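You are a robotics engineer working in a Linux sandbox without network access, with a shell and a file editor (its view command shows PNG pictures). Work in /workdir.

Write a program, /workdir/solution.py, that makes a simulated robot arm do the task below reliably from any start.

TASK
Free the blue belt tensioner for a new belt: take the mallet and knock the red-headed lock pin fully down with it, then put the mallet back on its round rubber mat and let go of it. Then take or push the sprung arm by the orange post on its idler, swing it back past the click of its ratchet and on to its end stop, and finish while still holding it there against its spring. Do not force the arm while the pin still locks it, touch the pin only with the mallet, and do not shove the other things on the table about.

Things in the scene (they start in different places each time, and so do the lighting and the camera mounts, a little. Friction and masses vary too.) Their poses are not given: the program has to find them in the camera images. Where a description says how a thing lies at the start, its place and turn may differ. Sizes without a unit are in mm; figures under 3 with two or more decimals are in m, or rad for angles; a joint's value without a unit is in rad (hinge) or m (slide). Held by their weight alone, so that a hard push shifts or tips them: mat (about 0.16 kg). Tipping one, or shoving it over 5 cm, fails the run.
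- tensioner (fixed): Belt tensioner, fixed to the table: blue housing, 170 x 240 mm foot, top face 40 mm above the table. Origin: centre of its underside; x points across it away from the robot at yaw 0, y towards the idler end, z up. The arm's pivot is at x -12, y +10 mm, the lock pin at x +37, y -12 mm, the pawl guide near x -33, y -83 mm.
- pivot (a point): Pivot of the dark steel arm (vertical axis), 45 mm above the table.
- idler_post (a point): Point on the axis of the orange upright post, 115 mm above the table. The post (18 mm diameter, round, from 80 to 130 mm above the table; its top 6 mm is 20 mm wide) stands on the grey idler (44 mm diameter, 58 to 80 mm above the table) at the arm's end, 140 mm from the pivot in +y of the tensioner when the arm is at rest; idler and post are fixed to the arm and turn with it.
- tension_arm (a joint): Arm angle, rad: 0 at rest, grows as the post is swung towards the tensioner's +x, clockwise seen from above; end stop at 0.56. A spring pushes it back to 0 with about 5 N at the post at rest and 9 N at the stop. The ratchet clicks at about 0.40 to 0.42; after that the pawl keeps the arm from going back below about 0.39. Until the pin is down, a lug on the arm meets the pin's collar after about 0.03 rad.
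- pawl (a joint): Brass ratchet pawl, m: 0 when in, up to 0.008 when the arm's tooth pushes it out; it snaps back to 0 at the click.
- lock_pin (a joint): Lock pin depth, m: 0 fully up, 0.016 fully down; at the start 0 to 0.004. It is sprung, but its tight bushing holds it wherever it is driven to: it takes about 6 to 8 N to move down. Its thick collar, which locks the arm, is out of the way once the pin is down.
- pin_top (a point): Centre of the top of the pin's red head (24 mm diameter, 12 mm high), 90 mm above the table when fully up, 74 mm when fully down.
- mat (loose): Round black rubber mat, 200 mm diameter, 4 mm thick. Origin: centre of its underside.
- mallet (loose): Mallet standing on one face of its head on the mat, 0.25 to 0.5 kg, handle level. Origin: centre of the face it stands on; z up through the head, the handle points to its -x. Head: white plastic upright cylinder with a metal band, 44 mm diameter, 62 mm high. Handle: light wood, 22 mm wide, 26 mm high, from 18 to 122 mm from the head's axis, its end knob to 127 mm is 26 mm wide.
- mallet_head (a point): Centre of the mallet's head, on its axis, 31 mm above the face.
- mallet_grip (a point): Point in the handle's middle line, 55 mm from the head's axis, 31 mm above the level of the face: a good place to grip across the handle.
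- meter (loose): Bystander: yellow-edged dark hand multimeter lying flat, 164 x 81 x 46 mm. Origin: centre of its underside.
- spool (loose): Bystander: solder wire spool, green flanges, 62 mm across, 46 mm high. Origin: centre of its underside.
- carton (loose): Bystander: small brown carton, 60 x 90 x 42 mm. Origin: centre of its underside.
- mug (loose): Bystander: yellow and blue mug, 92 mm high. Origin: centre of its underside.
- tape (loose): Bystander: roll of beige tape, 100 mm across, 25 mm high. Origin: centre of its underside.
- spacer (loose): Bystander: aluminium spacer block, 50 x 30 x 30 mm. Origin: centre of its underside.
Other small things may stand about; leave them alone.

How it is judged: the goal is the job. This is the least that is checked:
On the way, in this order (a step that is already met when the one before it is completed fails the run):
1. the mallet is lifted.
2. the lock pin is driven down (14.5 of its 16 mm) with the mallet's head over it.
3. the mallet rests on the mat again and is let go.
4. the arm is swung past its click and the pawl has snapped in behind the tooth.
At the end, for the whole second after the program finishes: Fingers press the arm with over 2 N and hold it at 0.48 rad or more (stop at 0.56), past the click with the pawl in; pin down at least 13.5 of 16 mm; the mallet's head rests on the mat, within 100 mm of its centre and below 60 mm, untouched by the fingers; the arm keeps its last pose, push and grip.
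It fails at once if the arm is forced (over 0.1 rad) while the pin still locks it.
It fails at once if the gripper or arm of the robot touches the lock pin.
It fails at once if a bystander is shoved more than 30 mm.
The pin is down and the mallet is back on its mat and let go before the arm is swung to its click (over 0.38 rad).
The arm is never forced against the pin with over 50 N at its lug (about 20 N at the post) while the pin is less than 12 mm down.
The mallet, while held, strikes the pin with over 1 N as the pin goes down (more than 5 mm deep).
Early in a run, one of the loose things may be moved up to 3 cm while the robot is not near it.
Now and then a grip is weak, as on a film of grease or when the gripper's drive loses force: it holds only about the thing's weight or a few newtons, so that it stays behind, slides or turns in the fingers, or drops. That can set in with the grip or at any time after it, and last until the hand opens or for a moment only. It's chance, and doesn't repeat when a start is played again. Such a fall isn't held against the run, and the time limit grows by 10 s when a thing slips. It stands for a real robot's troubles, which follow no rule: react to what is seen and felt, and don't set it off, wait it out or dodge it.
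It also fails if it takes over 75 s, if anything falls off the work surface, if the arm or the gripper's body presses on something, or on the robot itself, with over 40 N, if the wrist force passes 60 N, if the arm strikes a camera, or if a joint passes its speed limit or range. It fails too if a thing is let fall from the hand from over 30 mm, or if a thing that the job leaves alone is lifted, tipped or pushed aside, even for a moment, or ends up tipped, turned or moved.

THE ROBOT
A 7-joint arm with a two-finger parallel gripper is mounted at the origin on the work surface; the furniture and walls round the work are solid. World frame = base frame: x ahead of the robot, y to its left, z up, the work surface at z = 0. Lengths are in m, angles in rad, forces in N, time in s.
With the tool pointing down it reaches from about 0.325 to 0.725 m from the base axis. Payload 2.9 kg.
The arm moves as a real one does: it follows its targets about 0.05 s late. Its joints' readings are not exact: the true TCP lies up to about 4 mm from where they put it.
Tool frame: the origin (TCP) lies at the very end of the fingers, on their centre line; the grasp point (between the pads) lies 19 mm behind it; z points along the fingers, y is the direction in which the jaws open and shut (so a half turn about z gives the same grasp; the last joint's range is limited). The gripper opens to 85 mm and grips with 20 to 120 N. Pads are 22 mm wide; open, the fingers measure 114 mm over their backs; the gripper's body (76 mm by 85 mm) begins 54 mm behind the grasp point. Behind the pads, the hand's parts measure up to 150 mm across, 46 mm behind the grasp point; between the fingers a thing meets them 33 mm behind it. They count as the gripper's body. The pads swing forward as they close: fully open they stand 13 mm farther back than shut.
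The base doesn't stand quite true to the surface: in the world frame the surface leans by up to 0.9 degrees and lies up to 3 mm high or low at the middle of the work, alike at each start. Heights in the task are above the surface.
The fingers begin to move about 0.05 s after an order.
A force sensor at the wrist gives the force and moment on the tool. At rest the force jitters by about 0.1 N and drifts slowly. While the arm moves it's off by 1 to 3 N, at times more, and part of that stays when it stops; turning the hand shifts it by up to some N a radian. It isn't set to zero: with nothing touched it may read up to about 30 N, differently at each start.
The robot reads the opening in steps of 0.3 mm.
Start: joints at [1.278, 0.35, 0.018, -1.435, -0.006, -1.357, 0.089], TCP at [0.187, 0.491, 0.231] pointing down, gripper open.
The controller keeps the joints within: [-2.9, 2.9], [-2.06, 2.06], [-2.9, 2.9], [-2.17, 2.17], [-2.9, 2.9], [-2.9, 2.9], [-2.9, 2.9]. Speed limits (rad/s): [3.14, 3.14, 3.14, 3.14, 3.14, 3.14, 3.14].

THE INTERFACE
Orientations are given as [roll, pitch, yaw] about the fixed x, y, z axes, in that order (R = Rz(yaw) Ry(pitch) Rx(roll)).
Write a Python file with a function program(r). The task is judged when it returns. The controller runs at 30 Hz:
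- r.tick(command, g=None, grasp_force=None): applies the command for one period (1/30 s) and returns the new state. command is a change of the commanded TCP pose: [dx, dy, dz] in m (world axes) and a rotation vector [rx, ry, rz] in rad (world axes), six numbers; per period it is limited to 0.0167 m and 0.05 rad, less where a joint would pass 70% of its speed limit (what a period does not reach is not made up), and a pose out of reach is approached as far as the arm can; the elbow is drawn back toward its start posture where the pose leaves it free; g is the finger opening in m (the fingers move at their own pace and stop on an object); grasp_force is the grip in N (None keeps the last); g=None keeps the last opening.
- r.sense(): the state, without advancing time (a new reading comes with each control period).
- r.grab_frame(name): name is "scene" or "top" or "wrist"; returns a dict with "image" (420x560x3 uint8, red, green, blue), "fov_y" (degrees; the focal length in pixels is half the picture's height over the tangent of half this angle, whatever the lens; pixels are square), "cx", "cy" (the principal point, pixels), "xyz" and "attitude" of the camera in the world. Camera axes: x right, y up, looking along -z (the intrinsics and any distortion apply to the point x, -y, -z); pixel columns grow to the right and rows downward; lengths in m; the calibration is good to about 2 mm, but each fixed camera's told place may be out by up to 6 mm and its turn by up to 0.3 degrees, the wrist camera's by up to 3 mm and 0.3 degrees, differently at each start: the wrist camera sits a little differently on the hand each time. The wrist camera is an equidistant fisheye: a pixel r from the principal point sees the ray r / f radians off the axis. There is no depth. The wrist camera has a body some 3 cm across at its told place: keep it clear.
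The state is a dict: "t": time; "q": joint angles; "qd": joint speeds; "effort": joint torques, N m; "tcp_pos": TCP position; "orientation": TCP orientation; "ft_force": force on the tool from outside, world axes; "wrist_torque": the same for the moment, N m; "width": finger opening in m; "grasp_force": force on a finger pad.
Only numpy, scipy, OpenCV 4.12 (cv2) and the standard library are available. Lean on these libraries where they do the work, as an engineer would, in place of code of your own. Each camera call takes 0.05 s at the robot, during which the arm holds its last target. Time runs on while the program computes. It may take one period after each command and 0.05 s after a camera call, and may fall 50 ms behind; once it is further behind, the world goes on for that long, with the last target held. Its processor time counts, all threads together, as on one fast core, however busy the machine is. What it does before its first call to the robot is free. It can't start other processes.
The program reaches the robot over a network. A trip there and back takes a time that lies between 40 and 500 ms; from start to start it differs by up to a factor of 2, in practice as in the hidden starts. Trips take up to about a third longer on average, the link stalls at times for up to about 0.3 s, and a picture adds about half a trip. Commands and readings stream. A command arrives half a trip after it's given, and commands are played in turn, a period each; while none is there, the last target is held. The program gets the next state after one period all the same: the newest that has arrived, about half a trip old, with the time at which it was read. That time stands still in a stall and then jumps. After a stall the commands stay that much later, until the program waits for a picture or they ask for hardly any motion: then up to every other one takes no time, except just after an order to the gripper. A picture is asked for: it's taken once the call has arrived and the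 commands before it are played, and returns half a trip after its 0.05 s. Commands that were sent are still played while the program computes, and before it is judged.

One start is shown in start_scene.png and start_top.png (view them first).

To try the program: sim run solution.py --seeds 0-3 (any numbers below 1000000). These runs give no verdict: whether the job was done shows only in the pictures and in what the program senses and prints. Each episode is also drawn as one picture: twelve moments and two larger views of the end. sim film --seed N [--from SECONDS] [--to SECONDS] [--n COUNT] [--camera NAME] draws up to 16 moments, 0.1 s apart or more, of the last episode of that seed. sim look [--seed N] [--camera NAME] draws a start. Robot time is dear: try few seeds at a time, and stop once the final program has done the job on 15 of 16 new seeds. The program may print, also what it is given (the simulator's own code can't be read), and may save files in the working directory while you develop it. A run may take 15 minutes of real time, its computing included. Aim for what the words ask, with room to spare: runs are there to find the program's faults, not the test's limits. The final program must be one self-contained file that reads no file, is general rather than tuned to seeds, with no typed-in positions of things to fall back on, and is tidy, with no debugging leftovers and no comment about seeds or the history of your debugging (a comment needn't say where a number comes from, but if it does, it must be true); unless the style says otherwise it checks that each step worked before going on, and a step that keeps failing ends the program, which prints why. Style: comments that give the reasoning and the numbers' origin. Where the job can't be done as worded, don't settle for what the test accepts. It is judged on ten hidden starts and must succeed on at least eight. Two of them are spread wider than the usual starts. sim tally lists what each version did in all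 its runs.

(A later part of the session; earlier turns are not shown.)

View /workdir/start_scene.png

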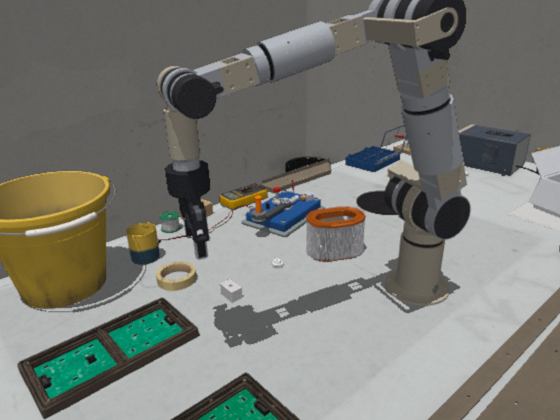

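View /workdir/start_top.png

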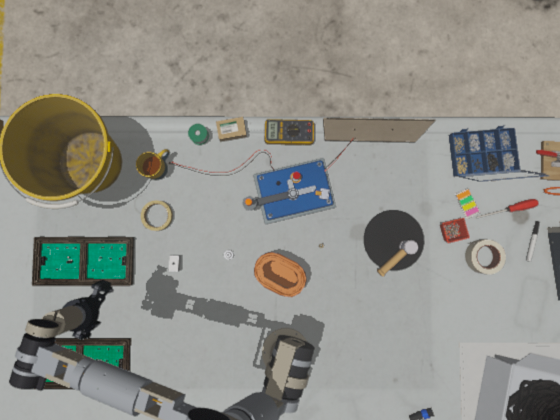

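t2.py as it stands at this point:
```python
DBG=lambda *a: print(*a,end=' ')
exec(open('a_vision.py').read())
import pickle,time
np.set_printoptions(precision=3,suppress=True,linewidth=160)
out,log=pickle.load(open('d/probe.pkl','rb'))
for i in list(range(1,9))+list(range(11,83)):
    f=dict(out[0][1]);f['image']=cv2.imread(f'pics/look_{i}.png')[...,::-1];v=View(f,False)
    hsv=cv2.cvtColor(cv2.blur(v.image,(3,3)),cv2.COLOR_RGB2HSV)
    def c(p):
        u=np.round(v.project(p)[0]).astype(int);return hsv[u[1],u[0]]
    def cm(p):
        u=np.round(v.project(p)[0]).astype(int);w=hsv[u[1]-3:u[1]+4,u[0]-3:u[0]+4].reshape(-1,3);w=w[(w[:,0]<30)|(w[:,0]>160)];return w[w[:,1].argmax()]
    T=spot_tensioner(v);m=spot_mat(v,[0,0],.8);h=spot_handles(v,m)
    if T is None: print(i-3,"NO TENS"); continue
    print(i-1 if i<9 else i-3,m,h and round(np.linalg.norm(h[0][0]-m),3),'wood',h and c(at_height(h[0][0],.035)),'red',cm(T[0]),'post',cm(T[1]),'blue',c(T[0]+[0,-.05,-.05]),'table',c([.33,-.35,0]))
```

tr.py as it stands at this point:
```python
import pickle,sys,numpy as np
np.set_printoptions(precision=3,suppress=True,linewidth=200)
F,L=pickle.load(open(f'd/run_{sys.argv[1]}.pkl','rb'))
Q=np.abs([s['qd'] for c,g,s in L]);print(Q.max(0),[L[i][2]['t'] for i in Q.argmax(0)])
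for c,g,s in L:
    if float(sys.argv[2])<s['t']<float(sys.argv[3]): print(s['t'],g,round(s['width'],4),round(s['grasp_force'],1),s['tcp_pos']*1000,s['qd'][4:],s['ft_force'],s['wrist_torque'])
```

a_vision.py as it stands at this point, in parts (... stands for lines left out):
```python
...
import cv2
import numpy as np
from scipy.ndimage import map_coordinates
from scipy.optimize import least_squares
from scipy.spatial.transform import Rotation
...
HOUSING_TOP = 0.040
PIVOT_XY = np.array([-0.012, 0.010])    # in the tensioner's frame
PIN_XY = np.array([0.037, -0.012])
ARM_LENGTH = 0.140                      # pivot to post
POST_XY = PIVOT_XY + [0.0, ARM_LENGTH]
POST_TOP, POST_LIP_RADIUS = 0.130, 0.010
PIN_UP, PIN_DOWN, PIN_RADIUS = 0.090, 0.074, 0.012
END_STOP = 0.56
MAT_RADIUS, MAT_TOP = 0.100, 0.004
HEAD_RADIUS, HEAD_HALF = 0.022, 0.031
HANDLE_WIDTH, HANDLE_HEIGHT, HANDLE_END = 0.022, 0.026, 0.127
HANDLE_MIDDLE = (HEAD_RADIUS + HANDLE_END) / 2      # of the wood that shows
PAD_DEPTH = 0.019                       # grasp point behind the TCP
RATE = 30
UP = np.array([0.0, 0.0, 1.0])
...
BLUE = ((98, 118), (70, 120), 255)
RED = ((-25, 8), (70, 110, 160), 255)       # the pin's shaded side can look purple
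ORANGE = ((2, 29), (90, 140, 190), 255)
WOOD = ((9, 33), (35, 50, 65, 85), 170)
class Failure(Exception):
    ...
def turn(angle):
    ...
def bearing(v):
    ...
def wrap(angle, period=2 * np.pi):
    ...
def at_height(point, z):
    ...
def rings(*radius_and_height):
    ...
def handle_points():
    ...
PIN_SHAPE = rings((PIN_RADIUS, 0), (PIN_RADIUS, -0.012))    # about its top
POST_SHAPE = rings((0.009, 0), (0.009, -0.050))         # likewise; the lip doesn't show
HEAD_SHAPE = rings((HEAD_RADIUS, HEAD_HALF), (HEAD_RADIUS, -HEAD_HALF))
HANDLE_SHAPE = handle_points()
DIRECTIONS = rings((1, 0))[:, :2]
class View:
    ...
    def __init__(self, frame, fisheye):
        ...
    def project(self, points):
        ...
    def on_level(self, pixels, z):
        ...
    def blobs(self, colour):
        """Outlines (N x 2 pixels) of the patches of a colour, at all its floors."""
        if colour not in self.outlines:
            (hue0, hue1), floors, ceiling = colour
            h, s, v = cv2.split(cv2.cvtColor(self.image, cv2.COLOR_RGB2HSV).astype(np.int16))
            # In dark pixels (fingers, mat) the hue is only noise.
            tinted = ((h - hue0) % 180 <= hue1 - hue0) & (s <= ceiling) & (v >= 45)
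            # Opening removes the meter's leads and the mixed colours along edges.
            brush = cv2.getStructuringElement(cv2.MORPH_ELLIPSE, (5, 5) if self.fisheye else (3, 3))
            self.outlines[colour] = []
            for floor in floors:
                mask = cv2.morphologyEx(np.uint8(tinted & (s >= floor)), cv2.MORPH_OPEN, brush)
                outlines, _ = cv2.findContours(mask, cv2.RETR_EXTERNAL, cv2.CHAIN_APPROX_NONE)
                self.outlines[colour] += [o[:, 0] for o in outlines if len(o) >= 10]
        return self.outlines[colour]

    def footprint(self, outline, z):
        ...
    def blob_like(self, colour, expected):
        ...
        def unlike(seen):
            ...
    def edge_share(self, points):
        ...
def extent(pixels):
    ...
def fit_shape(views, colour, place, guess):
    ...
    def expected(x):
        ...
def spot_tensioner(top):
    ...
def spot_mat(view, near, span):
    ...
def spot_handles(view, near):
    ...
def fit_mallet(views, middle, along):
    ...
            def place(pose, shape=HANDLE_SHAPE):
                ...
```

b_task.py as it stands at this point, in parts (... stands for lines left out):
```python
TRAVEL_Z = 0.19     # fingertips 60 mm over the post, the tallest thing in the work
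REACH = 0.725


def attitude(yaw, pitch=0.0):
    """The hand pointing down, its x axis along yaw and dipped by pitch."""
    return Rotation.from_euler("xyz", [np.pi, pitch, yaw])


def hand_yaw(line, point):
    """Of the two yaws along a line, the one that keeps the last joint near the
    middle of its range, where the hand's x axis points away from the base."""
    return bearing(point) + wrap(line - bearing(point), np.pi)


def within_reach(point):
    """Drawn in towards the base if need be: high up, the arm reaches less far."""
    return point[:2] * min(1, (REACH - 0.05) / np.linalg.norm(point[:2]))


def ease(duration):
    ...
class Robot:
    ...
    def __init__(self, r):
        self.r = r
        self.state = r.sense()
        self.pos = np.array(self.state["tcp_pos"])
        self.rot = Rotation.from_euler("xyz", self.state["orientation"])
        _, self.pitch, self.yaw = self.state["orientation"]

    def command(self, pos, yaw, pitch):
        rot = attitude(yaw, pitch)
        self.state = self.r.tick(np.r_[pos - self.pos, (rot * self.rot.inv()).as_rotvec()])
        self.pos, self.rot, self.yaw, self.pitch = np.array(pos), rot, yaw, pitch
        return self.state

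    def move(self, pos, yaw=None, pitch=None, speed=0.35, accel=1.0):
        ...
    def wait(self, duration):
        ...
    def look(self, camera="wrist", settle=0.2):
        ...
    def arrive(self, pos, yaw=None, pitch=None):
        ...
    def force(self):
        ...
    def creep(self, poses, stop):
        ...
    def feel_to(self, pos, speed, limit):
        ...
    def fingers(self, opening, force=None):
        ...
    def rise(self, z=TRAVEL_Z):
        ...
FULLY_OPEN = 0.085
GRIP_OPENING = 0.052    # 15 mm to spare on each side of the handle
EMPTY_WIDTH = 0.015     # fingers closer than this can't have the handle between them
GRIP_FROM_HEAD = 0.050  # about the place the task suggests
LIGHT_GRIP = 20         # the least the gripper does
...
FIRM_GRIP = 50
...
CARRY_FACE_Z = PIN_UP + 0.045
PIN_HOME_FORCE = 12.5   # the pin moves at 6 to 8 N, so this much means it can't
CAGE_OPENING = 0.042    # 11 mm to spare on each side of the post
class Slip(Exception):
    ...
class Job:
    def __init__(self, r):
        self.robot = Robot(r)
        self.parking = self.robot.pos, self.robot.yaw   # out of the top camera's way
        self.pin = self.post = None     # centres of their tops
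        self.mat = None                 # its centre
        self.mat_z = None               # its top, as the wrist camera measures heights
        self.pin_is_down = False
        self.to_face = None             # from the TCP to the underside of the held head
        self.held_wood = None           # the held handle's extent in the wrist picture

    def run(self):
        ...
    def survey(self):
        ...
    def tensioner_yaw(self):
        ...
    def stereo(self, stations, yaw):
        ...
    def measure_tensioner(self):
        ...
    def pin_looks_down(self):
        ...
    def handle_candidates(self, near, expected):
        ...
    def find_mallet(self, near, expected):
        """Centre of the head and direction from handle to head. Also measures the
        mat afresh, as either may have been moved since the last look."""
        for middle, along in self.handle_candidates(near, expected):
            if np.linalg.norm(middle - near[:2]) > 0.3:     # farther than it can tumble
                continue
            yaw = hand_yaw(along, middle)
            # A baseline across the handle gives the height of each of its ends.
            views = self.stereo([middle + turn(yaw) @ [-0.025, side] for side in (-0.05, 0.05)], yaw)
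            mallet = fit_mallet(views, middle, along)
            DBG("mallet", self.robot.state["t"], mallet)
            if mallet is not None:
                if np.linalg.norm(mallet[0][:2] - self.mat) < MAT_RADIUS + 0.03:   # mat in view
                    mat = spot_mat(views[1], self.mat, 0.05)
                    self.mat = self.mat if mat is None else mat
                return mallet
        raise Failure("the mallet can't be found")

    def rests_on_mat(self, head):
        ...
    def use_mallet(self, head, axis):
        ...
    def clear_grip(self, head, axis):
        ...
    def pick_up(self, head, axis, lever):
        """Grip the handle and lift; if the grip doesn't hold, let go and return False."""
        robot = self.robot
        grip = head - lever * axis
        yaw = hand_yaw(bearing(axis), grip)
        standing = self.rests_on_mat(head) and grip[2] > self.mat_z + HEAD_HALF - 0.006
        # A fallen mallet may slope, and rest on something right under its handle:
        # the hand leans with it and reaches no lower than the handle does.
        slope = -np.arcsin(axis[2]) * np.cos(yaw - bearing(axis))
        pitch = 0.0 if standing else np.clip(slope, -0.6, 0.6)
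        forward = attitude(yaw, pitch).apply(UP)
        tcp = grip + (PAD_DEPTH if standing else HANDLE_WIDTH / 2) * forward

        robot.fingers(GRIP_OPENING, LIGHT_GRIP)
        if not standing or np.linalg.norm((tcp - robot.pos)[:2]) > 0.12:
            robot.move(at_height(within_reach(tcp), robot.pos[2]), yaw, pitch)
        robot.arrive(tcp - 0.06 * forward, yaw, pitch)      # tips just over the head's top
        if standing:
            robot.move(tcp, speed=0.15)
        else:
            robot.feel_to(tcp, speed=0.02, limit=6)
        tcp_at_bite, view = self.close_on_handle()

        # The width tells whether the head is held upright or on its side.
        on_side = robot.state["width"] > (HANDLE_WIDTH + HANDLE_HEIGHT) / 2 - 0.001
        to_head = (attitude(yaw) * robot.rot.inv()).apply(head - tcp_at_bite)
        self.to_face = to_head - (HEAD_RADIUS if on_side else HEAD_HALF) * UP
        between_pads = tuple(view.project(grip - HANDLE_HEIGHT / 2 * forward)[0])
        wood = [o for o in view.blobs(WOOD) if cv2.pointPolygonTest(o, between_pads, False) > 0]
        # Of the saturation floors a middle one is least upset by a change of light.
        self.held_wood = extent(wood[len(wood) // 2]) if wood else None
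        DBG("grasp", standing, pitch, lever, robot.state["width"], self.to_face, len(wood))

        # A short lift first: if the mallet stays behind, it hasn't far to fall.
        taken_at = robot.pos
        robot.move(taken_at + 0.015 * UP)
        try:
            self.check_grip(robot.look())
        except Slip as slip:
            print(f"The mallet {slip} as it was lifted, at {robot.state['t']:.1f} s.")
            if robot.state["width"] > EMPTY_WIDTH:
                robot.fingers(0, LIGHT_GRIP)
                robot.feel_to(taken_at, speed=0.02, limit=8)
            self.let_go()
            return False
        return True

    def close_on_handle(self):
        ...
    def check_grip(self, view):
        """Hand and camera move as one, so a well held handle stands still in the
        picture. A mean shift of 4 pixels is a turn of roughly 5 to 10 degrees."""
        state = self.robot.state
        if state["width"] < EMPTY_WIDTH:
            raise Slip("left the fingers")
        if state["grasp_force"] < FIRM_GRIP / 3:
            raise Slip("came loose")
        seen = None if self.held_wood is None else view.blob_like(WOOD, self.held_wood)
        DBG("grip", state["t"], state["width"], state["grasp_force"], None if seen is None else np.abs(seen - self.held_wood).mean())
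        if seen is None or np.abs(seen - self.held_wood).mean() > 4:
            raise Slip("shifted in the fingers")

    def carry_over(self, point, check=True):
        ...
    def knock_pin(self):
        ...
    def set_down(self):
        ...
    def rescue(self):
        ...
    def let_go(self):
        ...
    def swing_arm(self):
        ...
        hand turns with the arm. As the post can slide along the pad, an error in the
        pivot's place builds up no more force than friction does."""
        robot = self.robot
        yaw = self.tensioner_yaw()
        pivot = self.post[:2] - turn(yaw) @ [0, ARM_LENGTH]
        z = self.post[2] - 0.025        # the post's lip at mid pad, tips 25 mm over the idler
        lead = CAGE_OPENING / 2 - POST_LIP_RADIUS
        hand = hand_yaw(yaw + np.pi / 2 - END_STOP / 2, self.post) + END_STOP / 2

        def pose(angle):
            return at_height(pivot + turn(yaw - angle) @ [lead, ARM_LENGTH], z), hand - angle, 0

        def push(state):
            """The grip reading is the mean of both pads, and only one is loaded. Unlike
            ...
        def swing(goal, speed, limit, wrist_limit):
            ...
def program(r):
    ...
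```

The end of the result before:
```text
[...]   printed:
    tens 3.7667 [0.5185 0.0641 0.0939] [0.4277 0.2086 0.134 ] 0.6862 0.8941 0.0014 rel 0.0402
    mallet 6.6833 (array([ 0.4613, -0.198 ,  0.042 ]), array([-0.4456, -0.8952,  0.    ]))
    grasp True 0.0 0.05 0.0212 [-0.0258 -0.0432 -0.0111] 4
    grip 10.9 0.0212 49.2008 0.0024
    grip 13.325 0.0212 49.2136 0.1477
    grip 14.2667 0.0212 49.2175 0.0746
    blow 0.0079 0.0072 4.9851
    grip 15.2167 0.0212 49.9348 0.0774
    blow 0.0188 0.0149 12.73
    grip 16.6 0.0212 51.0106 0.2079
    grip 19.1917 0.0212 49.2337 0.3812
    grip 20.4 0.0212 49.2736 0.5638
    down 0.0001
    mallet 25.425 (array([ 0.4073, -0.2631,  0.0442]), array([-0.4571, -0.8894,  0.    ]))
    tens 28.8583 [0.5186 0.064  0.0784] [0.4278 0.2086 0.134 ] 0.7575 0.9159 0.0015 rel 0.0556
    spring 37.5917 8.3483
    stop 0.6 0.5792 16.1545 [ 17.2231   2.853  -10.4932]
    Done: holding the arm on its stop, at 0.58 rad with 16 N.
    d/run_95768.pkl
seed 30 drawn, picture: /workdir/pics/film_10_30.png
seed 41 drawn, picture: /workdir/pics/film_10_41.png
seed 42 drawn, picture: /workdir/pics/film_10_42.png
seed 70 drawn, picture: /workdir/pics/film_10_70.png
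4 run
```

```bash
cd /workdir; cat > show.py <<'E'
DBG=print
exec(open('a_vision.py').read())
import pickle,sys
np.set_printoptions(precision=4,suppress=True,linewidth=160)
F,L=pickle.load(open(f'd/run_{sys.argv[1]}.pkl','rb'))
S=[(View(f,n=='wrist'),s) for n,f,s in F if float(sys.argv[2])<s['t']<float(sys.argv[3])][:12]
ims=[]
for v,s in S:
    im=v.image.copy()
    for o in v.blobs(WOOD): im[o[:,1],o[:,0]]=(0,255,255)
    cv2.putText(im,'%.1f'%s['t'],(5,25),0,.8,(255,0,0),2);ims.append(im[...,::-1]);print(s['t'],s['tcp_pos'],s['q'])
while len(ims)%3: ims.append(ims[0]*0)
cv2.imwrite('m.png',np.vstack([np.hstack(ims[i:i+3]) for i in range(0,len(ims),3)]))
E
python3 show.py 39747 24 32
```

View /workdir/m.png

```text
25.1 [ 0.3885 -0.3388  0.0221] [-0.5941  0.5648 -0.0508 -1.7216  0.0358 -0.8555 -1.5757]
30.4 [ 0.3799 -0.2693  0.1904] [-0.2694  0.3166 -0.3189 -1.6232  0.1047 -1.2206  1.6153]
31.5667 [ 0.4597 -0.3295  0.1902] [-0.4362  0.5084 -0.1668 -1.3309  0.0843 -1.3103  1.6204]
```

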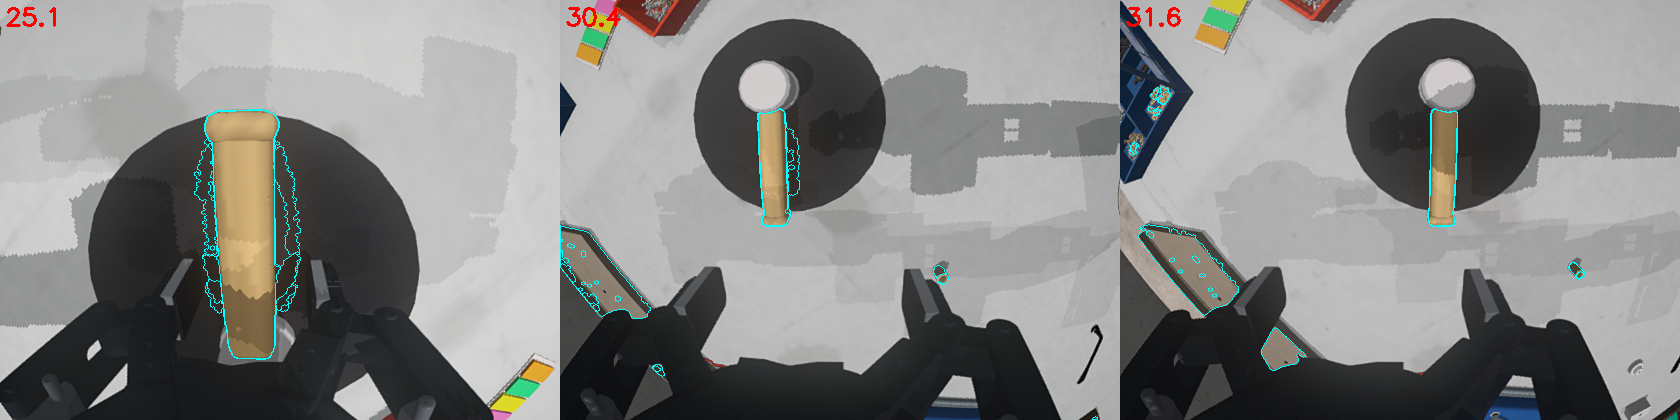

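```bash
cd /workdir; cat > ed.py <<'E'
class Ed:
    def __init__(s,f): s.f=f; s.s=open(f).read()
    def R(s,a,b):
        assert a in s.s,a
        s.s=s.s.replace(a,b); s.w()
    def rep(s,a,b,new):
        i=s.s.index(a); j=s.s.index(b,i); s.s=s.s[:i]+new+s.s[j:]; s.w()
    def w(s): open(s.f,'w').write(s.s)
A=Ed('a_vision.py');B=Ed('b_task.py')
E
python3 - <<'E'
from ed import *
A.R('''            # Opening removes the meter's''','''            # Colour bleeds on to the dark mat; that is discounted.
            s = s * (np.minimum(v, 90) / 90)
            # Opening removes the meter's''')
B.rep('def hand_yaw','def within_reach','')
B.R('''    def command(self''','''    def yaw_along(self, line, outward):
        """One of the two yaws along a line. The last joint is mid-range when the hand's
        x axis points outward from the base; within 1.9 rad of that, the nearer wins."""
        nearer = self.yaw + wrap(line - self.yaw, np.pi)
        return nearer if abs(nearer - outward) < 1.9 else outward + wrap(line - outward, np.pi)

    def command(self''')
B.R("yaw = hand_yaw(along, middle)","yaw = self.robot.yaw_along(along, bearing(middle + self.pin[:2]))")
B.R("yaw = hand_yaw(bearing(axis), grip)","yaw = robot.yaw_along(bearing(axis), bearing(grip + self.pin))  # must suit both places")
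B.R("hand_yaw(yaw + np.pi / 2 - END_STOP / 2, self.post)","robot.yaw_along(yaw + np.pi / 2 - END_STOP / 2, bearing(self.post))")
B.rep("        wood = [o for o","        DBG(\"grasp\"",'''        self.held_wood = [extent(outline) for outline in view.blobs(WOOD)
                          if cv2.pointPolygonTest(outline, between_pads, False) > 0]
''')
B.R("len(wood))","len(self.held_wood))")
B.R("self.held_wood = None           # the held handle's extent in","self.held_wood = []             # the held handle's extents in")
B.rep("        seen = None if self","            raise Slip(\"shifted",'''        shift = min((np.abs(extent(outline) - held).mean() for outline in view.blobs(WOOD)
                     for held in self.held_wood), default=np.inf)
        DBG("grip", state["t"], state["width"], state["grasp_force"], shift)
        if shift > 4:
''')
E
cat > inject.py <<'E'
_tick=Rec.tick
def tick(s,c,g=None,grasp_force=None):
    st=s.r.sense()
    if g is not None: s.g=g
    if not hasattr(s,'t0') and st['grasp_force']>30 and st['tcp_pos'][2]>0.13: s.t0=st['t']; s.n=0
    if hasattr(s,'t0') and st['t']>s.t0+DELAY and s.n<=TICKS:
        s.n+=1; g=WIDTH if s.n<=TICKS else s.g
        if s.n==1: print('INJECT',st['t'],st['tcp_pos'])
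    return _tick(s,c,g,grasp_force)
Rec.tick=tick
E
inj(){ (cat a_vision.py b_task.py harness.py; echo "DELAY,WIDTH,TICKS=$2"; cat inject.py) > devi.py; sim run devi.py --seeds $1; }
declare -f inj > inj.sh
inj 3 0.7,0.035,15; inj 4 1.0,0.0228,8; inj 5 2.9,0.035,15
```

```text
seed 3: ran (67.13 s)
  peaks (forces smoothed over 0.04 s; joint_speed as a share of its limit): {'wrist_N': 43.04, 'joint_speed': 0.51}
  printed:
    tens 4.175 [ 0.5804 -0.0386  0.093 ] [0.4951 0.1089 0.1342] 0.5208 0.6441 0.0011 rel 0.0412
    hyp [ 0.4357 -0.2798  0.0413  0.     -0.4229] 0 0.46 1.0
    hyp [ 0.4361 -0.2799  0.0431  0.0676 -0.4167] 1.6 0.64 0.17
    hyp [ 0.4366 -0.2801  0.0401 -0.0835  2.7235] 0 0.71 0.26
    hyp [ 0.4369 -0.2801  0.0413 -0.1343  2.7278] 1.6 0.79 0.25
    mallet 6.875 (array([ 0.5036, -0.3104,  0.0413]), array([ 0.9119, -0.4104,  0.    ]))
    grasp True 0.0 0.05 0.0215 [ 0.0424 -0.0189 -0.0103] 4
    grip 11.0833 0.0209 53.5532 9.4989
    The mallet shifted in the fingers as it was lifted, at 11.1 s.
    hyp [ 0.4391 -0.2807  0.0414  0.     -0.4352] 0 0.51 1.0
    hyp [ 0.4395 -0.2809  0.0438  0.0656 -0.4318] 1.6 0.67 0.14
    hyp [ 0.4398 -0.2809  0.0394 -0.1219  2.7076] 0 0.63 0.26
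    hyp [ 0.4401 -0.2811  0.0416 -0.1417  2.7088] 1.6 0.73 0.25
    mallet 15.9917 (array([ 0.5066, -0.3121,  0.0414]), array([ 0.9068, -0.4216,  0.    ]))
    grasp True 0.0 0.05 0.0212 [ 0.0415 -0.0192 -0.012 ] 4
    grip 20.1833 0.0212 48.9716 0.0097
    INJECT 21.6833 [ 0.4975 -0.1835  0.149 ]
    grip 22.7 0.0286 45.6787 76.94
    The mallet shifted in the fingers at 22.7 s.
    hyp [ 0.4829 -0.2792  0.0247 -0.2593 -0.73  ] 0 0.76 0.69
    hyp [ 0.4835 -0.2798  0.026  -0.1421 -0.7262] 1.6 0.42 0.94
    hyp [ 0.4834 -0.2796  0.0244  0.2316  2.4096] 0 0.83 0.35
    hyp [ 0.4841 -0.2803  0.027   0.1363  2.4106] 1.6 0.55 0.2
    mallet 29.7583 (array([ 0.5386, -0.3288,  0.0365]), array([ 0.7402, -0.6573,  0.1416]))
    grasp False -0.1421 0.05 0.0251 [ 0.0338 -0.031  -0.0106] 4
    grip 36.9167 0.0248 49.3431 0.0119
    grip 39.6167 0.0248 49.3908 0.1735
    grip 40.4167 0.0248 49.4423 0.1966
    blow 0.0074 0.0066 5.8705
    grip 41.3583 0.0248 50.1603 0.1591
    blow 0.0178 0.0132 14.3449
    grip 42.7083 0.0248 51.3422 0.1966
    grip 45.125 0.0248 49.5781 0.1328
    grip 46.3667 0.0248 49.5856 0.2358
    down 0.0035
    resync [ 0.4626 -0.3181  0.19  ] [ 0.4658 -0.3213  0.1905] [-0.545   0.466   0.0287 -1.3741 -0.0135 -1.3014  0.2203]
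    hyp [ 0.5124 -0.2934  0.0256 -0.1648 -0.7385] 0 0.71 0.74
    hyp [ 0.5128 -0.2939  0.0274 -0.0934 -0.7356] 1.6 0.47 1.0
    hyp [ 0.5138 -0.2945  0.026   0.      2.404 ] 0 0.99 0.29
    hyp [ 0.5141 -0.2947  0.0266 -0.0252  2.4091] 1.6 0.8 0.28
    mallet 51.8333 (array([ 0.5678, -0.3437,  0.0343]), array([ 0.7382, -0.6681,  0.0932]))
    tens 54.7583 [ 0.5804 -0.0388  0.0788] [0.495  0.109  0.1338] 0.5503 0.6793 0.0014 rel 0.055
    spring 63.3083 8.1349
    stop 0.614 0.5689 14.4209 [15.8877  3.1303 -6.8813]
    Done: holding the arm on its stop, at 0.57 rad with 14 N.
    d/run_22947.pkl
seed 3 drawn, picture: /workdir/pics/film_11_3.png
1 run
seed 4: ran (62.06 s)
  peaks (forces smoothed over 0.04 s; joint_speed as a share of its limit): {'wrist_N': 16.44, 'joint_speed': 0.4}
  printed:
    tens 3.775 [0.5985 0.1089 0.0881] [0.5935 0.2796 0.1299] 0.5385 0.6678 0.0015 rel 0.0418
    hyp [ 0.4418 -0.3905  0.0412  0.      0.212 ] 0 0.52 1.0
    hyp [ 0.4417 -0.3906  0.0419  0.0474  0.2147] 1.6 0.67 0.13
    hyp [ 0.4426 -0.3903  0.0402 -0.0872  3.3552] 0 0.67 0.34
    hyp [ 0.4425 -0.3904  0.0408 -0.1129  3.357 ] 1.6 0.86 0.15
    mallet 7.8583 (array([ 0.5146, -0.3748,  0.0412]), array([0.9776, 0.2104, 0.    ]))
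    grasp True 0.0 0.05 0.0215 [ 0.0461  0.0112 -0.0108] 4
    grip 12.0167 0.0215 48.4285 0.3291
    INJECT 13.7833 [ 0.4961 -0.2392  0.1474]
    The mallet left the fingers at 15.5 s.
    hyp [ 0.4375 -0.0635  0.0188 -0.1293  0.3606] 0 0.61 0.64
    hyp [ 0.438  -0.0634  0.0203 -0.0546  0.3664] 1.6 0.43 0.89
    hyp [ 0.4392 -0.0628  0.0176  0.      3.5133] 0 0.89 0.45
    hyp [ 0.4392 -0.0627  0.018  -0.0865  3.5116] 1.6 0.74 0.23
    mallet 19.5917 (array([ 0.5074, -0.0367,  0.0243]), array([0.9322, 0.3577, 0.0546]))
    grasp False -0.0546 0.05 0.0251 [ 0.0427  0.019  -0.011 ] 4
    grip 26.85 0.0251 49.0493 0.0064
    grip 28.975 0.0251 49.1245 0.0374
    grip 29.8083 0.0251 49.2173 0.0255
    blow 0.0071 0.0062 5.7504
    grip 30.7333 0.0251 49.8978 0.0248
    blow 0.0172 0.0156 9.7692
    grip 32.075 0.0251 50.4329 0.0527
    blow 0.0202 0.0159 11.8741
    grip 33.3667 0.0251 50.6889 0.04
    blow 0.0232 0.0171 17.873
    grip 34.8 0.0251 49.2988 0.4542
    grip 38.2333 0.0251 49.4462 0.2537
    grip 39.4833 0.0251 49.4838 0.4464
    down -0.0033
    hyp [ 0.44   -0.4138  0.0256 -0.1205  0.3673] 0 0.68 0.75
    hyp [ 0.4403 -0.4138  0.0273 -0.0808  0.3679] 1.6 0.41 0.99
    hyp [ 0.4414 -0.4133  0.0254  0.      3.5161] 0 0.87 0.3
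    hyp [ 0.4417 -0.4132  0.0265 -0.0436  3.5191] 1.6 0.68 0.27
    mallet 44.8417 (array([ 0.5096, -0.3871,  0.0333]), array([0.93  , 0.3585, 0.0807]))
    tens 49.575 [0.5985 0.109  0.0737] [0.5936 0.2795 0.1303] 0.5599 0.7684 0.0014 rel 0.0567
    spring 58.075 8.3027
    stop 0.624 0.5675 13.0718 [14.4321 -6.8598 -4.9178]
    Done: holding the arm on its stop, at 0.57 rad with 13 N.
    d/run_26496.pkl
seed 4 drawn, picture: /workdir/pics/film_12_4.png
1 run
seed 5: ran (63.03 s, 0.05 s of it while the program computed)
  peaks (forces smoothed over 0.04 s; joint_speed as a share of its limit): {'wrist_N': 20.62, 'joint_speed': 0.61}
  printed:
    tens 3.6833 [0.5567 0.1907 0.0898] [0.506  0.3539 0.13  ] 0.8089 0.9678 0.0017 rel 0.0402
    hyp [ 0.5145 -0.4028  0.0423 -0.0856 -0.4305] 0 0.85 0.23
    hyp [ 0.5147 -0.4028  0.0429 -0.0275 -0.4321] 1.6 1.12 0.11
    hyp [ 0.5155 -0.4031  0.0406  0.      2.7121] 0 0.53 0.9
    hyp [ 0.5158 -0.4033  0.0423 -0.0433  2.7106] 1.6 0.84 0.21
    mallet 7.9583 (array([ 0.4478, -0.3721,  0.0406]), array([-0.9092,  0.4164,  0.    ]))
    grasp True 0.0 0.05 0.0215 [-0.0489  0.0224 -0.0103] 4
    grip 12.4167 0.0215 49.4836 0.0398
    INJECT 16.3 [0.61   0.1654 0.1457]
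    grip 16.3333 0.0215 49.6242 0.1331
    The mallet left the fingers at 17.2 s.
    hyp [ 0.7047  0.1198  0.0321 -0.1094 -0.3385] 0 0.67 0.39
    hyp [ 0.7049  0.1198  0.0332 -0.0442 -0.3372] 1.6 1.03 0.27
    hyp [0.7057 0.1194 0.032  0.     2.807 ] 0 0.38 0.86
    hyp [ 0.7061  0.1191  0.0344 -0.0243  2.8114] 1.6 1.08 0.67
    mallet 21.425 (array([0.6354, 0.1439, 0.032 ]), array([-0.9445,  0.3284,  0.    ]))
    grasp False 0.0 0.05 0.0215 [-0.0506  0.0135 -0.0199] 4
    grip 28.8167 0.0215 47.7998 0.0667
    grip 30.7417 0.0215 47.7581 0.2496
    grip 31.625 0.0215 47.771 0.2441
    blow 0.0079 0.0081 0.3455
    grip 32.5917 0.0215 47.7797 0.2556
    blow 0.0188 0.0151 9.9268
    grip 34.0667 0.0215 48.3891 0.1185
    blow 0.0218 0.0157 14.2987
    grip 35.375 0.0212 48.2612 2.2748
    grip 39.3 0.0212 49.6494 2.4562
    grip 40.5917 0.0212 49.6451 2.2303
    down -0.0015
    hyp [ 0.5172 -0.4001  0.0404  0.      2.7994] 0 0.46 0.93
    hyp [ 0.5177 -0.4004  0.0424 -0.0445  2.799 ] 1.6 0.79 0.22
    hyp [ 0.5162 -0.3998  0.0422 -0.0876  5.9415] 0 0.84 0.23
    hyp [ 0.5165 -0.4     0.0431 -0.0363  5.9403] 1.6 1.04 0.09
    mallet 45.8833 (array([ 0.447 , -0.3751,  0.0404]), array([-0.942 ,  0.3355,  0.    ]))
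    tens 50.3083 [0.5567 0.1908 0.0761] [0.5062 0.354  0.1303] 0.7822 0.9489 0.0016 rel 0.0542
    spring 59.3083 8.3639
    stop 0.596 0.552 13.2543 [15.3508  0.5991 -6.7441]
    Done: holding the arm on its stop, at 0.55 rad with 13 N.
    d/run_74155.pkl
seed 5 drawn, picture: /workdir/pics/film_13_5.png
1 run
```

```bash
cd /workdir; python3 tr.py 22947 21.6 27 | awk 'NR%3==0' | cut -c1-135; sim film --seed 3 --from 21.6 --to 28 --n 12 --camera wrist
```

View /workdir/pics/film_13_5.png

```text
21.65 None 0.0212 49.1 [ 494.371 -194.272  148.97 ] [-0.032  0.036  0.621] [ 7.421 -2.38  -3.891] [0.006 0.035 0.011]
21.75 0.035 0.0212 49.1 [ 503.832 -161.458  149.049] [-0.04   0.014  0.656] [ 6.941 -1.833 -3.597] [0.028 0.036 0.024]
21.85 0.035 0.0212 49.1 [ 513.338 -128.413  149.066] [-0.049  0.008  0.644] [ 8.78  -2.071 -3.466] [0.044 0.021 0.03 ]
21.95 0.035 0.0342 0.0 [521.94  -96.618 149.067] [-0.038  0.014  0.62 ] [ 7.507 -1.983  0.264] [-0.034 -0.142  0.014]
22.05 0.035 0.0351 0.0 [529.687 -65.657 151.084] [-0.05 -0.03  0.51] [ 8.473 -1.684 -0.153] [-0.038 -0.115  0.015]
22.15 0.035 0.0351 0.0 [536.909 -44.375 152.096] [ 0.025 -0.098  0.437] [ 7.786 -6.152 -0.385] [-0.321 -0.101 -0.046]
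22.25 None 0.0351 0.1 [540.873 -27.748 151.966] [-0.012 -0.043  0.258] [ 7.291 -1.617  0.213] [-0.072 -0.098  0.01 ]
22.3417 None 0.0351 0.0 [543.21  -18.479 150.922] [-0.01  -0.02   0.114] [ 7.454 -0.411  0.707] [ 0.012 -0.118  0.019]
22.45 None 0.0286 45.7 [544.052 -18.049 149.458] [-0.002 -0.016 -0.057] [ 7.427 -1.572  1.53 ] [-0.065 -0.116  0.007]
22.75 None 0.0286 45.7 [543.444 -21.228 147.845] [ 0.001 -0.     0.022] [ 8.147 -1.676  1.755] [-0.096 -0.18   0.019]
22.875 None 0.0286 45.7 [543.338 -21.511 147.6  ] [ 0.022 -0.015  0.001] [ 8.287 -1.295  1.542] [-0.002 -0.2    0.053]
22.9667 None 0.0286 45.6 [542.985 -22.056 147.379] [ 0.018 -0.007 -0.049] [ 8.08  -0.823  1.85 ] [ 0.116 -0.16   0.087]
23.075 None 0.0286 45.7 [542.648 -26.474 147.247] [ 0.028  0.009 -0.228] [7.513 1.929 1.475] [ 0.398 -0.135  0.148]
23.175 None 0.0286 45.7 [542.376 -42.316 147.233] [ 0.025 -0.004 -0.359] [ 7.58  -0.442  1.637] [ 0.223 -0.146  0.114]
23.275 None 0.0286 47.2 [541.289 -64.616 147.139] [ 0.057 -0.021 -0.509] [ 7.939 -0.083  0.767] [ 0.427 -0.195  0.127]
23.375 None 0.0286 46.1 [540.545 -91.711 146.966] [ 0.007  0.011 -0.536] [10.776 -1.697 -1.865] [ 0.115 -0.539  0.148]
23.4583 None 0.0286 48.2 [ 538.672 -118.296  146.297] [ 0.048 -0.127 -0.36 ] [ 9.142 -1.706 -4.317] [ 0.146 -0.016  0.042]
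23.575 None 0.0268 51.9 [ 533.725 -156.89   145.428] [ 0.121 -0.282 -0.84 ] [ 3.263 -0.169  6.262] [ 1.105  0.731 -0.045]
23.675 None 0.0268 48.8 [ 533.765 -188.884  145.459] [-0.001 -0.11  -0.361] [ 7.115 -1.781 -4.221] [ 0.024 -0.035  0.014]
23.775 None 0.0268 50.2 [ 533.96  -222.394  145.769] [ 0.05  -0.234 -0.611] [ 8.624 -1.613  0.541] [ 0.578 -0.188  0.122]
23.85 None 0.0268 50.8 [ 531.901 -245.452  145.973] [ 0.008 -0.166 -0.493] [ 7.266 -0.629 -1.383] [ 0.34  -0.03   0.071]
23.9583 None 0.0268 50.9 [ 529.901 -276.2    146.01 ] [-0.008 -0.147 -0.365] [ 7.922 -0.997 -0.917] [ 0.4   -0.147  0.1  ]
24.075 None 0.0268 51.0 [ 526.688 -304.148  145.833] [-0.052 -0.118 -0.242] [ 8.435 -0.653 -2.005] [ 0.487 -0.202  0.106]
24.175 None 0.0268 50.8 [ 526.18  -318.674  146.229] [-0.006 -0.077 -0.154] [ 6.787 -1.925  0.623] [0.335 0.02  0.076]
24.2667 None 0.0268 52.2 [ 528.36  -321.692  146.975] [-0.024 -0.015 -0.034] [6.635 0.495 2.632] [0.794 0.079 0.127]
24.5833 None 0.0268 51.6 [ 530.02  -320.872  147.412] [0.001 0.    0.   ] [ 5.523 -0.36   4.265] [0.507 0.348 0.071]
24.6917 None 0.0268 51.9 [ 529.821 -321.208  147.353] [-0.001 -0.     0.006] [5.571 0.011 4.179] [0.597 0.323 0.087]
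24.7833 None 0.0268 51.9 [ 530.033 -321.03   147.399] [-0.023 -0.001  0.005] [ 5.165 -0.345  4.786] [0.5   0.386 0.07 ]
24.9 None 0.0268 52.5 [ 531.009 -321.391  147.592] [-0.012  0.056 -0.001] [4.389 0.202 8.166] [0.625 0.608 0.089]
24.9917 None 0.0268 54.4 [ 532.301 -322.397  147.8  ] [-0.018  0.05  -0.004] [ 1.835  1.859 15.73 ] [0.943 1.013 0.124]
25.0833 None 0.0268 54.9 [ 532.503 -322.487  147.784] [-0.015  0.002  0.009] [ 1.231  1.62  16.871] [0.928 1.127 0.106]
25.1917 None 0.0268 54.0 [ 531.822 -321.6    147.603] [-0.008 -0.005  0.007] [ 2.119  0.655 13.889] [0.686 0.999 0.069]
25.4833 None 0.0268 53.9 [ 532.022 -321.406  147.638] [ 0.001  0.    -0.003] [ 2.032  0.278 14.692] [0.666 1.033 0.062]
25.6083 None 0.0268 53.9 [ 532.008 -321.414  147.633] [-0.002  0.     0.001] [ 1.902  0.537 14.721] [0.662 1.045 0.061]
25.7083 None 0.0268 53.9 [ 532.048 -321.396  147.635] [0.002 0.001 0.002] [ 2.005  0.358 14.902] [0.643 1.05  0.074]
25.8 None 0.0268 54.1 [ 531.981 -321.596  147.641] [-0.005 -0.003  0.002] [ 2.14   0.771 14.802] [0.73  1.027 0.076]
25.9083 None 0.0268 54.3 [ 532.145 -321.69   147.66 ] [-0.004  0.034 -0.001] [ 1.682  0.862 15.994] [0.787 1.118 0.064]
26.0083 None 0.0268 56.0 [ 532.463 -322.452  147.609] [-0.001  0.029 -0.003] [ 0.108  2.514 22.051] [1.158 1.38  0.107]
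26.1083 None 0.0268 58.4 [ 531.461 -323.712  147.157] [0.001 0.03  0.001] [-1.796  4.628 29.019] [1.809 1.566 0.214]
26.2083 None 0.0268 70.2 [ 528.521 -329.286  145.076] [-0.038  0.011 -0.351] [-2.923 -1.334 23.372] [ 0.225  2.119 -0.003]
26.3083 None 0.0268 72.3 [ 528.099 -330.225  144.517] [-0.025  0.039  0.479] [-4.181 -1.732 30.144] [ 0.078  2.52  -0.041]
26.4083 None 0.0268 74.1 [ 527.416 -331.51   143.99 ] [-0.015  0.022  0.001] [-7.767 -0.13  39.378] [ 0.393  3.018 -0.009]
26.5083 None 0.0268 74.3 [ 527.163 -331.916  143.826] [ 0.001 -0.002 -0.001] [-8.071  0.542 40.504] [0.564 3.054 0.023]
26.6083 0 0.0268 71.2 [ 526.758 -330.603  144.342] [ 0.01  -0.094  0.317] [ 0.493 -2.103 14.489] [ 0.004  1.508 -0.001]
26.7083 0.052 0.0268 72.3 [ 526.703 -329.375  144.544] [-0.001 -0.008 -0.002] [ 1.664 -2.368 11.616] [-0.186  1.355 -0.043]
26.8083 None 0.0268 72.3 [ 526.698 -329.312  144.536] [-0.002 -0.001  0.001] [ 1.399 -2.57  11.646] [-0.255  1.377 -0.057]
26.9083 None 0.0363 0.0 [ 529.394 -325.905  143.04 ] [-0.097 -0.063  0.019] [ 9.397  1.388 -1.894] [ 0.235 -0.244  0.024]
picture: /workdir/pics/part_1_3.png
```

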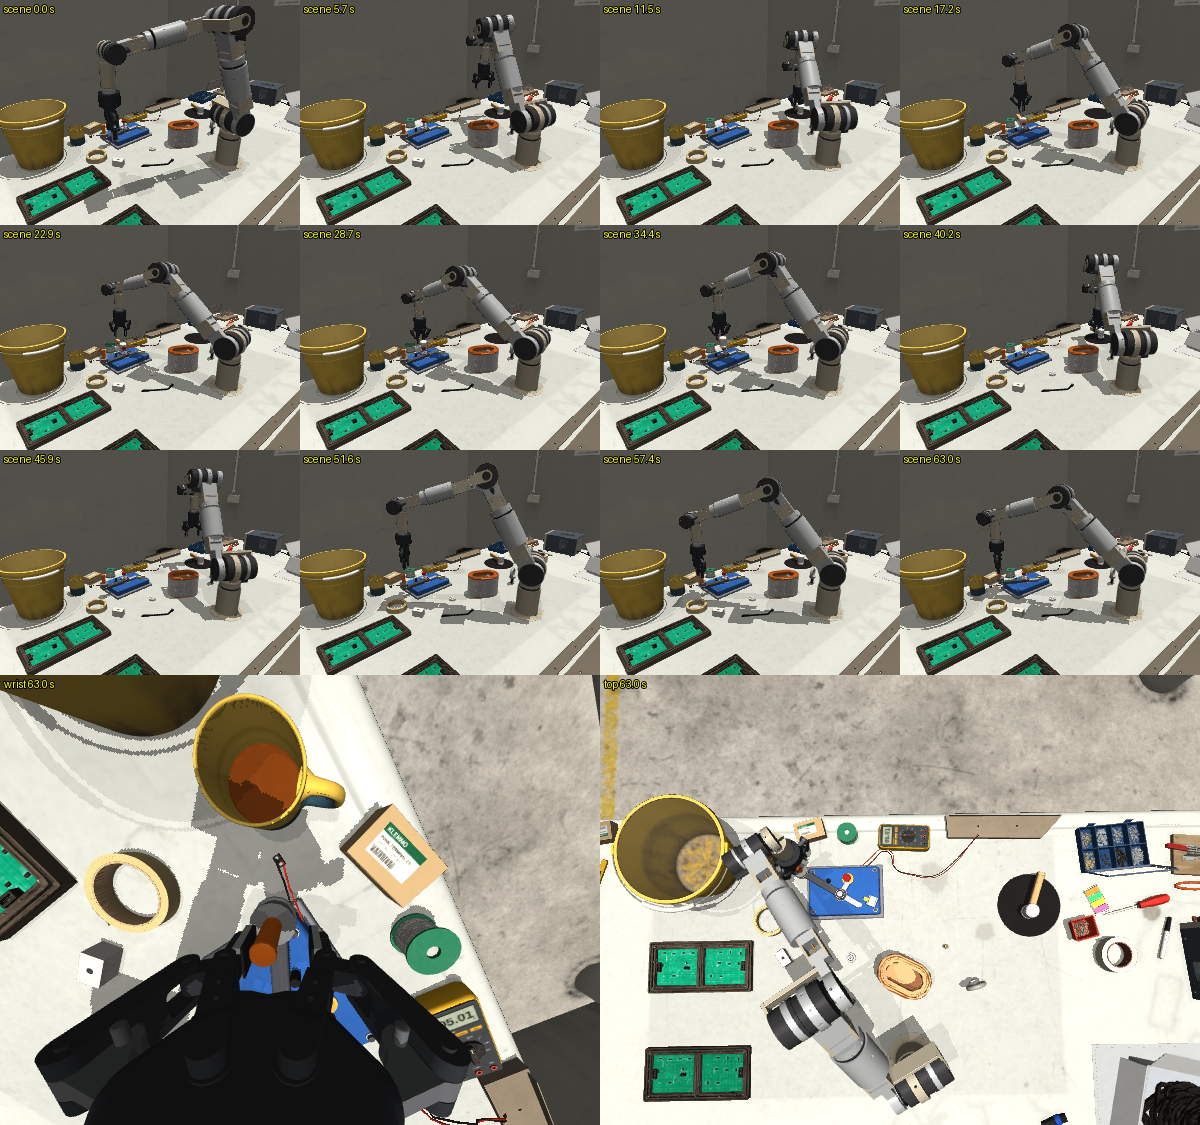

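```bash
cd /workdir; python3 tr.py 22947 10.3 11.3 | cut -c1-135 | awk 'NR%2==0'; python3 tr.py 3145 10.0 12.5 | cut -c1-135 | awk 'NR%3==0';  python3 tr.py 26496 13.7 15.2 | cut -c1-135 | awk 'NR%2==0'
```

View /workdir/pics/part_1_3.png

```text
10.3417 None 0.0215 25.9 [ 461.851 -291.711   22.457] [-0.001 -0.     0.015] [ 7.452 -1.932 -1.631] [-0.038 -0.087  0.028]
10.425 None 0.0215 25.9 [ 461.856 -291.723   22.478] [0.    0.001 0.014] [ 7.511 -2.062 -1.401] [-0.035 -0.079  0.034]
10.5 None 0.0215 25.9 [ 461.878 -291.748   22.543] [-0.013 -0.001  0.026] [ 7.414 -1.852 -1.129] [-0.031 -0.06   0.021]
10.55 None 0.0215 25.9 [ 462.057 -291.808   23.009] [-0.017 -0.003 -0.001] [ 7.375 -1.742 -2.197] [-0.035 -0.063  0.026]
10.6167 None 0.0215 25.9 [ 462.05  -291.818   25.746] [-0.024 -0.142  0.011] [ 8.657 -3.303 -2.738] [-0.155 -0.29   0.019]
10.6917 None 0.0215 25.9 [ 460.149 -290.871   30.582] [-0.019 -0.181  0.012] [ 7.9   -2.239 -2.16 ] [-0.104 -0.203  0.023]
10.7583 None 0.0215 25.9 [ 460.13  -290.89    34.935] [-0.017 -0.093 -0.007] [ 7.989 -1.933 -1.79 ] [-0.066 -0.171  0.033]
10.8417 None 0.0209 53.4 [ 460.717 -291.182   37.017] [-0.012 -0.012  0.035] [ 7.972 -2.03  -2.156] [-0.053 -0.103  0.019]
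11.0833 None 0.0209 53.6 [ 460.819 -291.176   37.157] [-0.002 -0.008 -0.03 ] [ 7.873 -1.803 -2.698] [-0.003 -0.042  0.035]
11.0833 None 0.0209 53.6 [ 460.819 -291.176   37.157] [-0.002 -0.008 -0.03 ] [ 7.873 -1.803 -2.698] [-0.003 -0.042  0.035]
11.2333 None 0.0209 53.4 [ 460.871 -291.112   37.31 ] [ 0.002 -0.004 -0.053] [ 7.689 -2.37  -3.377] [-0.01  -0.024  0.012]
11.2917 None 0.0209 53.4 [ 460.889 -291.047   37.31 ] [-0.003 -0.002  0.093] [ 7.587 -1.874 -3.23 ] [-0.03  -0.02   0.024]
10.025 None 0.0218 19.6 [ 530.303 -236.062   21.498] [-0.015  0.001 -0.003] [-8.282  4.865 11.451] [ 0.481  0.523 -0.065]
10.475 None 0.0218 21.0 [ 531.328 -235.956   22.601] [ 0.    -0.002  0.015] [-8.13   4.921 11.63 ] [ 0.494  0.526 -0.064]
10.5667 None 0.0218 21.0 [ 531.317 -235.933   22.601] [0.003 0.003 0.012] [-8.408  4.729 11.784] [ 0.449  0.551 -0.053]
10.6583 None 0.0218 20.9 [ 531.386 -235.942   22.724] [-0.014 -0.     0.014] [-8.443  5.058 11.191] [ 0.513  0.549 -0.069]
10.7667 None 0.0215 20.9 [ 531.248 -235.927   26.294] [-0.038 -0.143 -0.008] [-6.39   4.215 10.829] [0.29  0.323 0.005]
10.8667 None 0.0215 20.9 [ 529.449 -236.25    32.684] [-0.004 -0.148  0.031] [-7.105  3.344 11.209] [0.217 0.371 0.03 ]
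10.975 None 0.0215 20.9 [ 529.608 -236.979   37.146] [ 0.    -0.018 -0.002] [-7.586  4.794 11.837] [ 0.495  0.424 -0.064]
11.3333 None 0.0215 20.9 [ 530.881 -236.368   37.688] [ 0.001 -0.004 -0.013] [-7.335  4.1   11.333] [ 0.407  0.425 -0.038]
11.4333 None 0.0215 20.9 [ 530.982 -236.346   37.726] [-0.     0.001 -0.001] [-7.181  4.213 11.213] [ 0.372  0.417 -0.043]
11.5333 None 0.0215 20.8 [ 531.078 -236.353   37.675] [-0.013 -0.001 -0.007] [-7.435  4.566 11.782] [ 0.408  0.459 -0.043]
11.6167 None 0.0215 20.8 [ 531.159 -236.331   37.628] [-0.002  0.     0.019] [-7.473  4.375 11.669] [ 0.43   0.462 -0.05 ]
11.725 None 0.0215 20.8 [ 531.534 -236.499   37.543] [-0.006  0.044  0.006] [-8.384  5.271 11.816] [ 0.549  0.599 -0.069]
11.825 None 0.0215 20.7 [ 533.1   -237.686   37.546] [-0.008  0.051  0.007] [-8.546  5.383 12.228] [ 0.52   0.618 -0.064]
11.925 None 0.0215 21.2 [ 534.628 -237.503   35.742] [-0.002  0.064 -0.001] [-7.04   5.566 14.151] [ 0.622  0.351 -0.046]
12.025 None 0.0215 22.5 [ 533.983 -237.548   32.645] [-0.013  0.05   0.004] [-6.886  5.291 14.676] [ 0.534  0.272 -0.032]
12.1333 None 0.0215 24.3 [ 532.924 -237.746   28.861] [-0.007  0.061  0.003] [-6.507  4.452 14.407] [ 0.454  0.251 -0.005]
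12.225 0 0.0215 26.2 [ 532.362 -237.875   26.085] [-0.009  0.033  0.03 ] [-7.172  4.405 15.287] [ 0.389  0.318 -0.015]
12.3333 0.052 0.0215 23.8 [ 531.642 -238.01    23.457] [-0.006  0.023  0.   ] [-6.876  3.795 14.732] [ 0.251  0.305 -0.004]
12.4167 None 0.0215 21.5 [ 531.501 -238.065   23.055] [-0.005  0.003  0.017] [-6.771  4.102 14.941] [0.28  0.301 0.022]
13.7167 None 0.0215 50.0 [ 492.794 -259.004  147.221] [0.    0.114 0.516] [-19.277   0.914  -9.408] [ 0.025  0.662 -0.183]
13.7833 None 0.0215 50.0 [ 496.055 -239.155  147.352] [-0.002  0.099  0.554] [-19.644   0.707  -9.152] [ 0.012  0.684 -0.174]
13.8417 0.0228 0.0215 50.0 [ 499.353 -220.609  147.39 ] [0.003 0.088 0.582] [-18.352   0.412  -9.065] [ 0.013  0.673 -0.169]
13.9167 0.0228 0.0215 50.0 [ 504.023 -195.405  147.389] [0.003 0.072 0.62 ] [-18.809   0.893  -9.698] [ 0.02   0.651 -0.165]
13.9833 0.0228 0.0215 50.0 [ 508.177 -172.494  147.347] [-0.     0.058  0.64 ] [-19.109   1.867  -8.234] [ 0.045  0.656 -0.184]
14.0417 0.0228 0.0227 0.0 [ 512.209 -152.291  147.749] [-0.004  0.05   0.662] [-18.556   2.986  -5.78 ] [ 0.092  0.53  -0.164]
14.1083 None 0.0227 0.0 [ 516.713 -129.534  148.344] [-0.037  0.028  0.691] [-17.672   2.233  -6.19 ] [ 0.084  0.521 -0.179]
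14.1583 None 0.0227 0.0 [ 519.752 -112.535  148.434] [-0.041  0.015  0.687] [-18.109   1.852  -5.9  ] [ 0.093  0.531 -0.166]
14.2333 None 0.0227 0.0 [524.244 -87.318 148.465] [-0.044  0.001  0.673] [-19.266   0.957  -5.236] [ 0.065  0.531 -0.173]
14.3083 None 0.0156 0.0 [528.458 -62.528 148.38 ] [-0.041  0.002  0.653] [-19.092   1.818  -6.597] [ 0.082  0.533 -0.174]
14.375 None 0.0056 0.0 [531.169 -40.965 148.374] [-0.046  0.001  0.623] [-18.92    0.961  -5.402] [ 0.09   0.513 -0.165]
14.4417 None 0.0 0.0 [534.203 -19.796 149.143] [-0.056 -0.036  0.586] [-18.418   0.054  -4.807] [ 0.093  0.527 -0.177]
14.5083 None 0.0 0.0 [537.568   1.188 149.865] [-0.049 -0.052  0.549] [-18.408   0.056  -4.586] [ 0.086  0.518 -0.173]
14.575 None 0.0 0.0 [540.53   19.733 150.057] [-0.062 -0.062  0.499] [-18.883   1.705  -5.269] [ 0.109  0.531 -0.165]
14.65 None 0.0 0.0 [543.587  37.227 150.192] [-0.04  -0.061  0.442] [-18.749   1.494  -5.529] [ 0.105  0.531 -0.178]
14.7167 None 0.0 0.0 [546.036  52.003 150.223] [-0.039 -0.065  0.388] [-18.676   1.991  -6.394] [ 0.102  0.531 -0.176]
14.775 None 0.0 0.0 [547.967  63.308 150.244] [-0.036 -0.061  0.34 ] [-18.552   0.792  -5.682] [ 0.101  0.526 -0.174]
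14.8417 None 0.0 0.0 [549.854  74.614 150.25 ] [-0.029 -0.067  0.289] [-18.567   1.589  -5.592] [ 0.121  0.54  -0.173]
14.9167 None 0.0 0.0 [551.988  84.572 149.817] [-0.025 -0.058  0.219] [-18.176   1.533  -5.87 ] [ 0.105  0.518 -0.161]
14.975 None 0.0 0.0 [553.382  90.032 149.046] [-0.014 -0.049  0.171] [-18.633   1.562  -5.837] [ 0.103  0.522 -0.18 ]
15.0333 None 0.0 0.0 [554.499  93.895 148.26 ] [-0.009 -0.033  0.114] [-18.715   1.613  -5.811] [ 0.097  0.514 -0.166]
15.1167 None 0.0 0.0 [555.535  97.341 147.32 ] [-0.001 -0.017  0.041] [-18.822   1.706  -5.8  ] [ 0.097  0.515 -0.171]
15.175 None 0.0 0.0 [555.893  98.371 146.848] [ 0.003 -0.006  0.001] [-18.746   1.422  -5.901] [ 0.103  0.527 -0.177]
```

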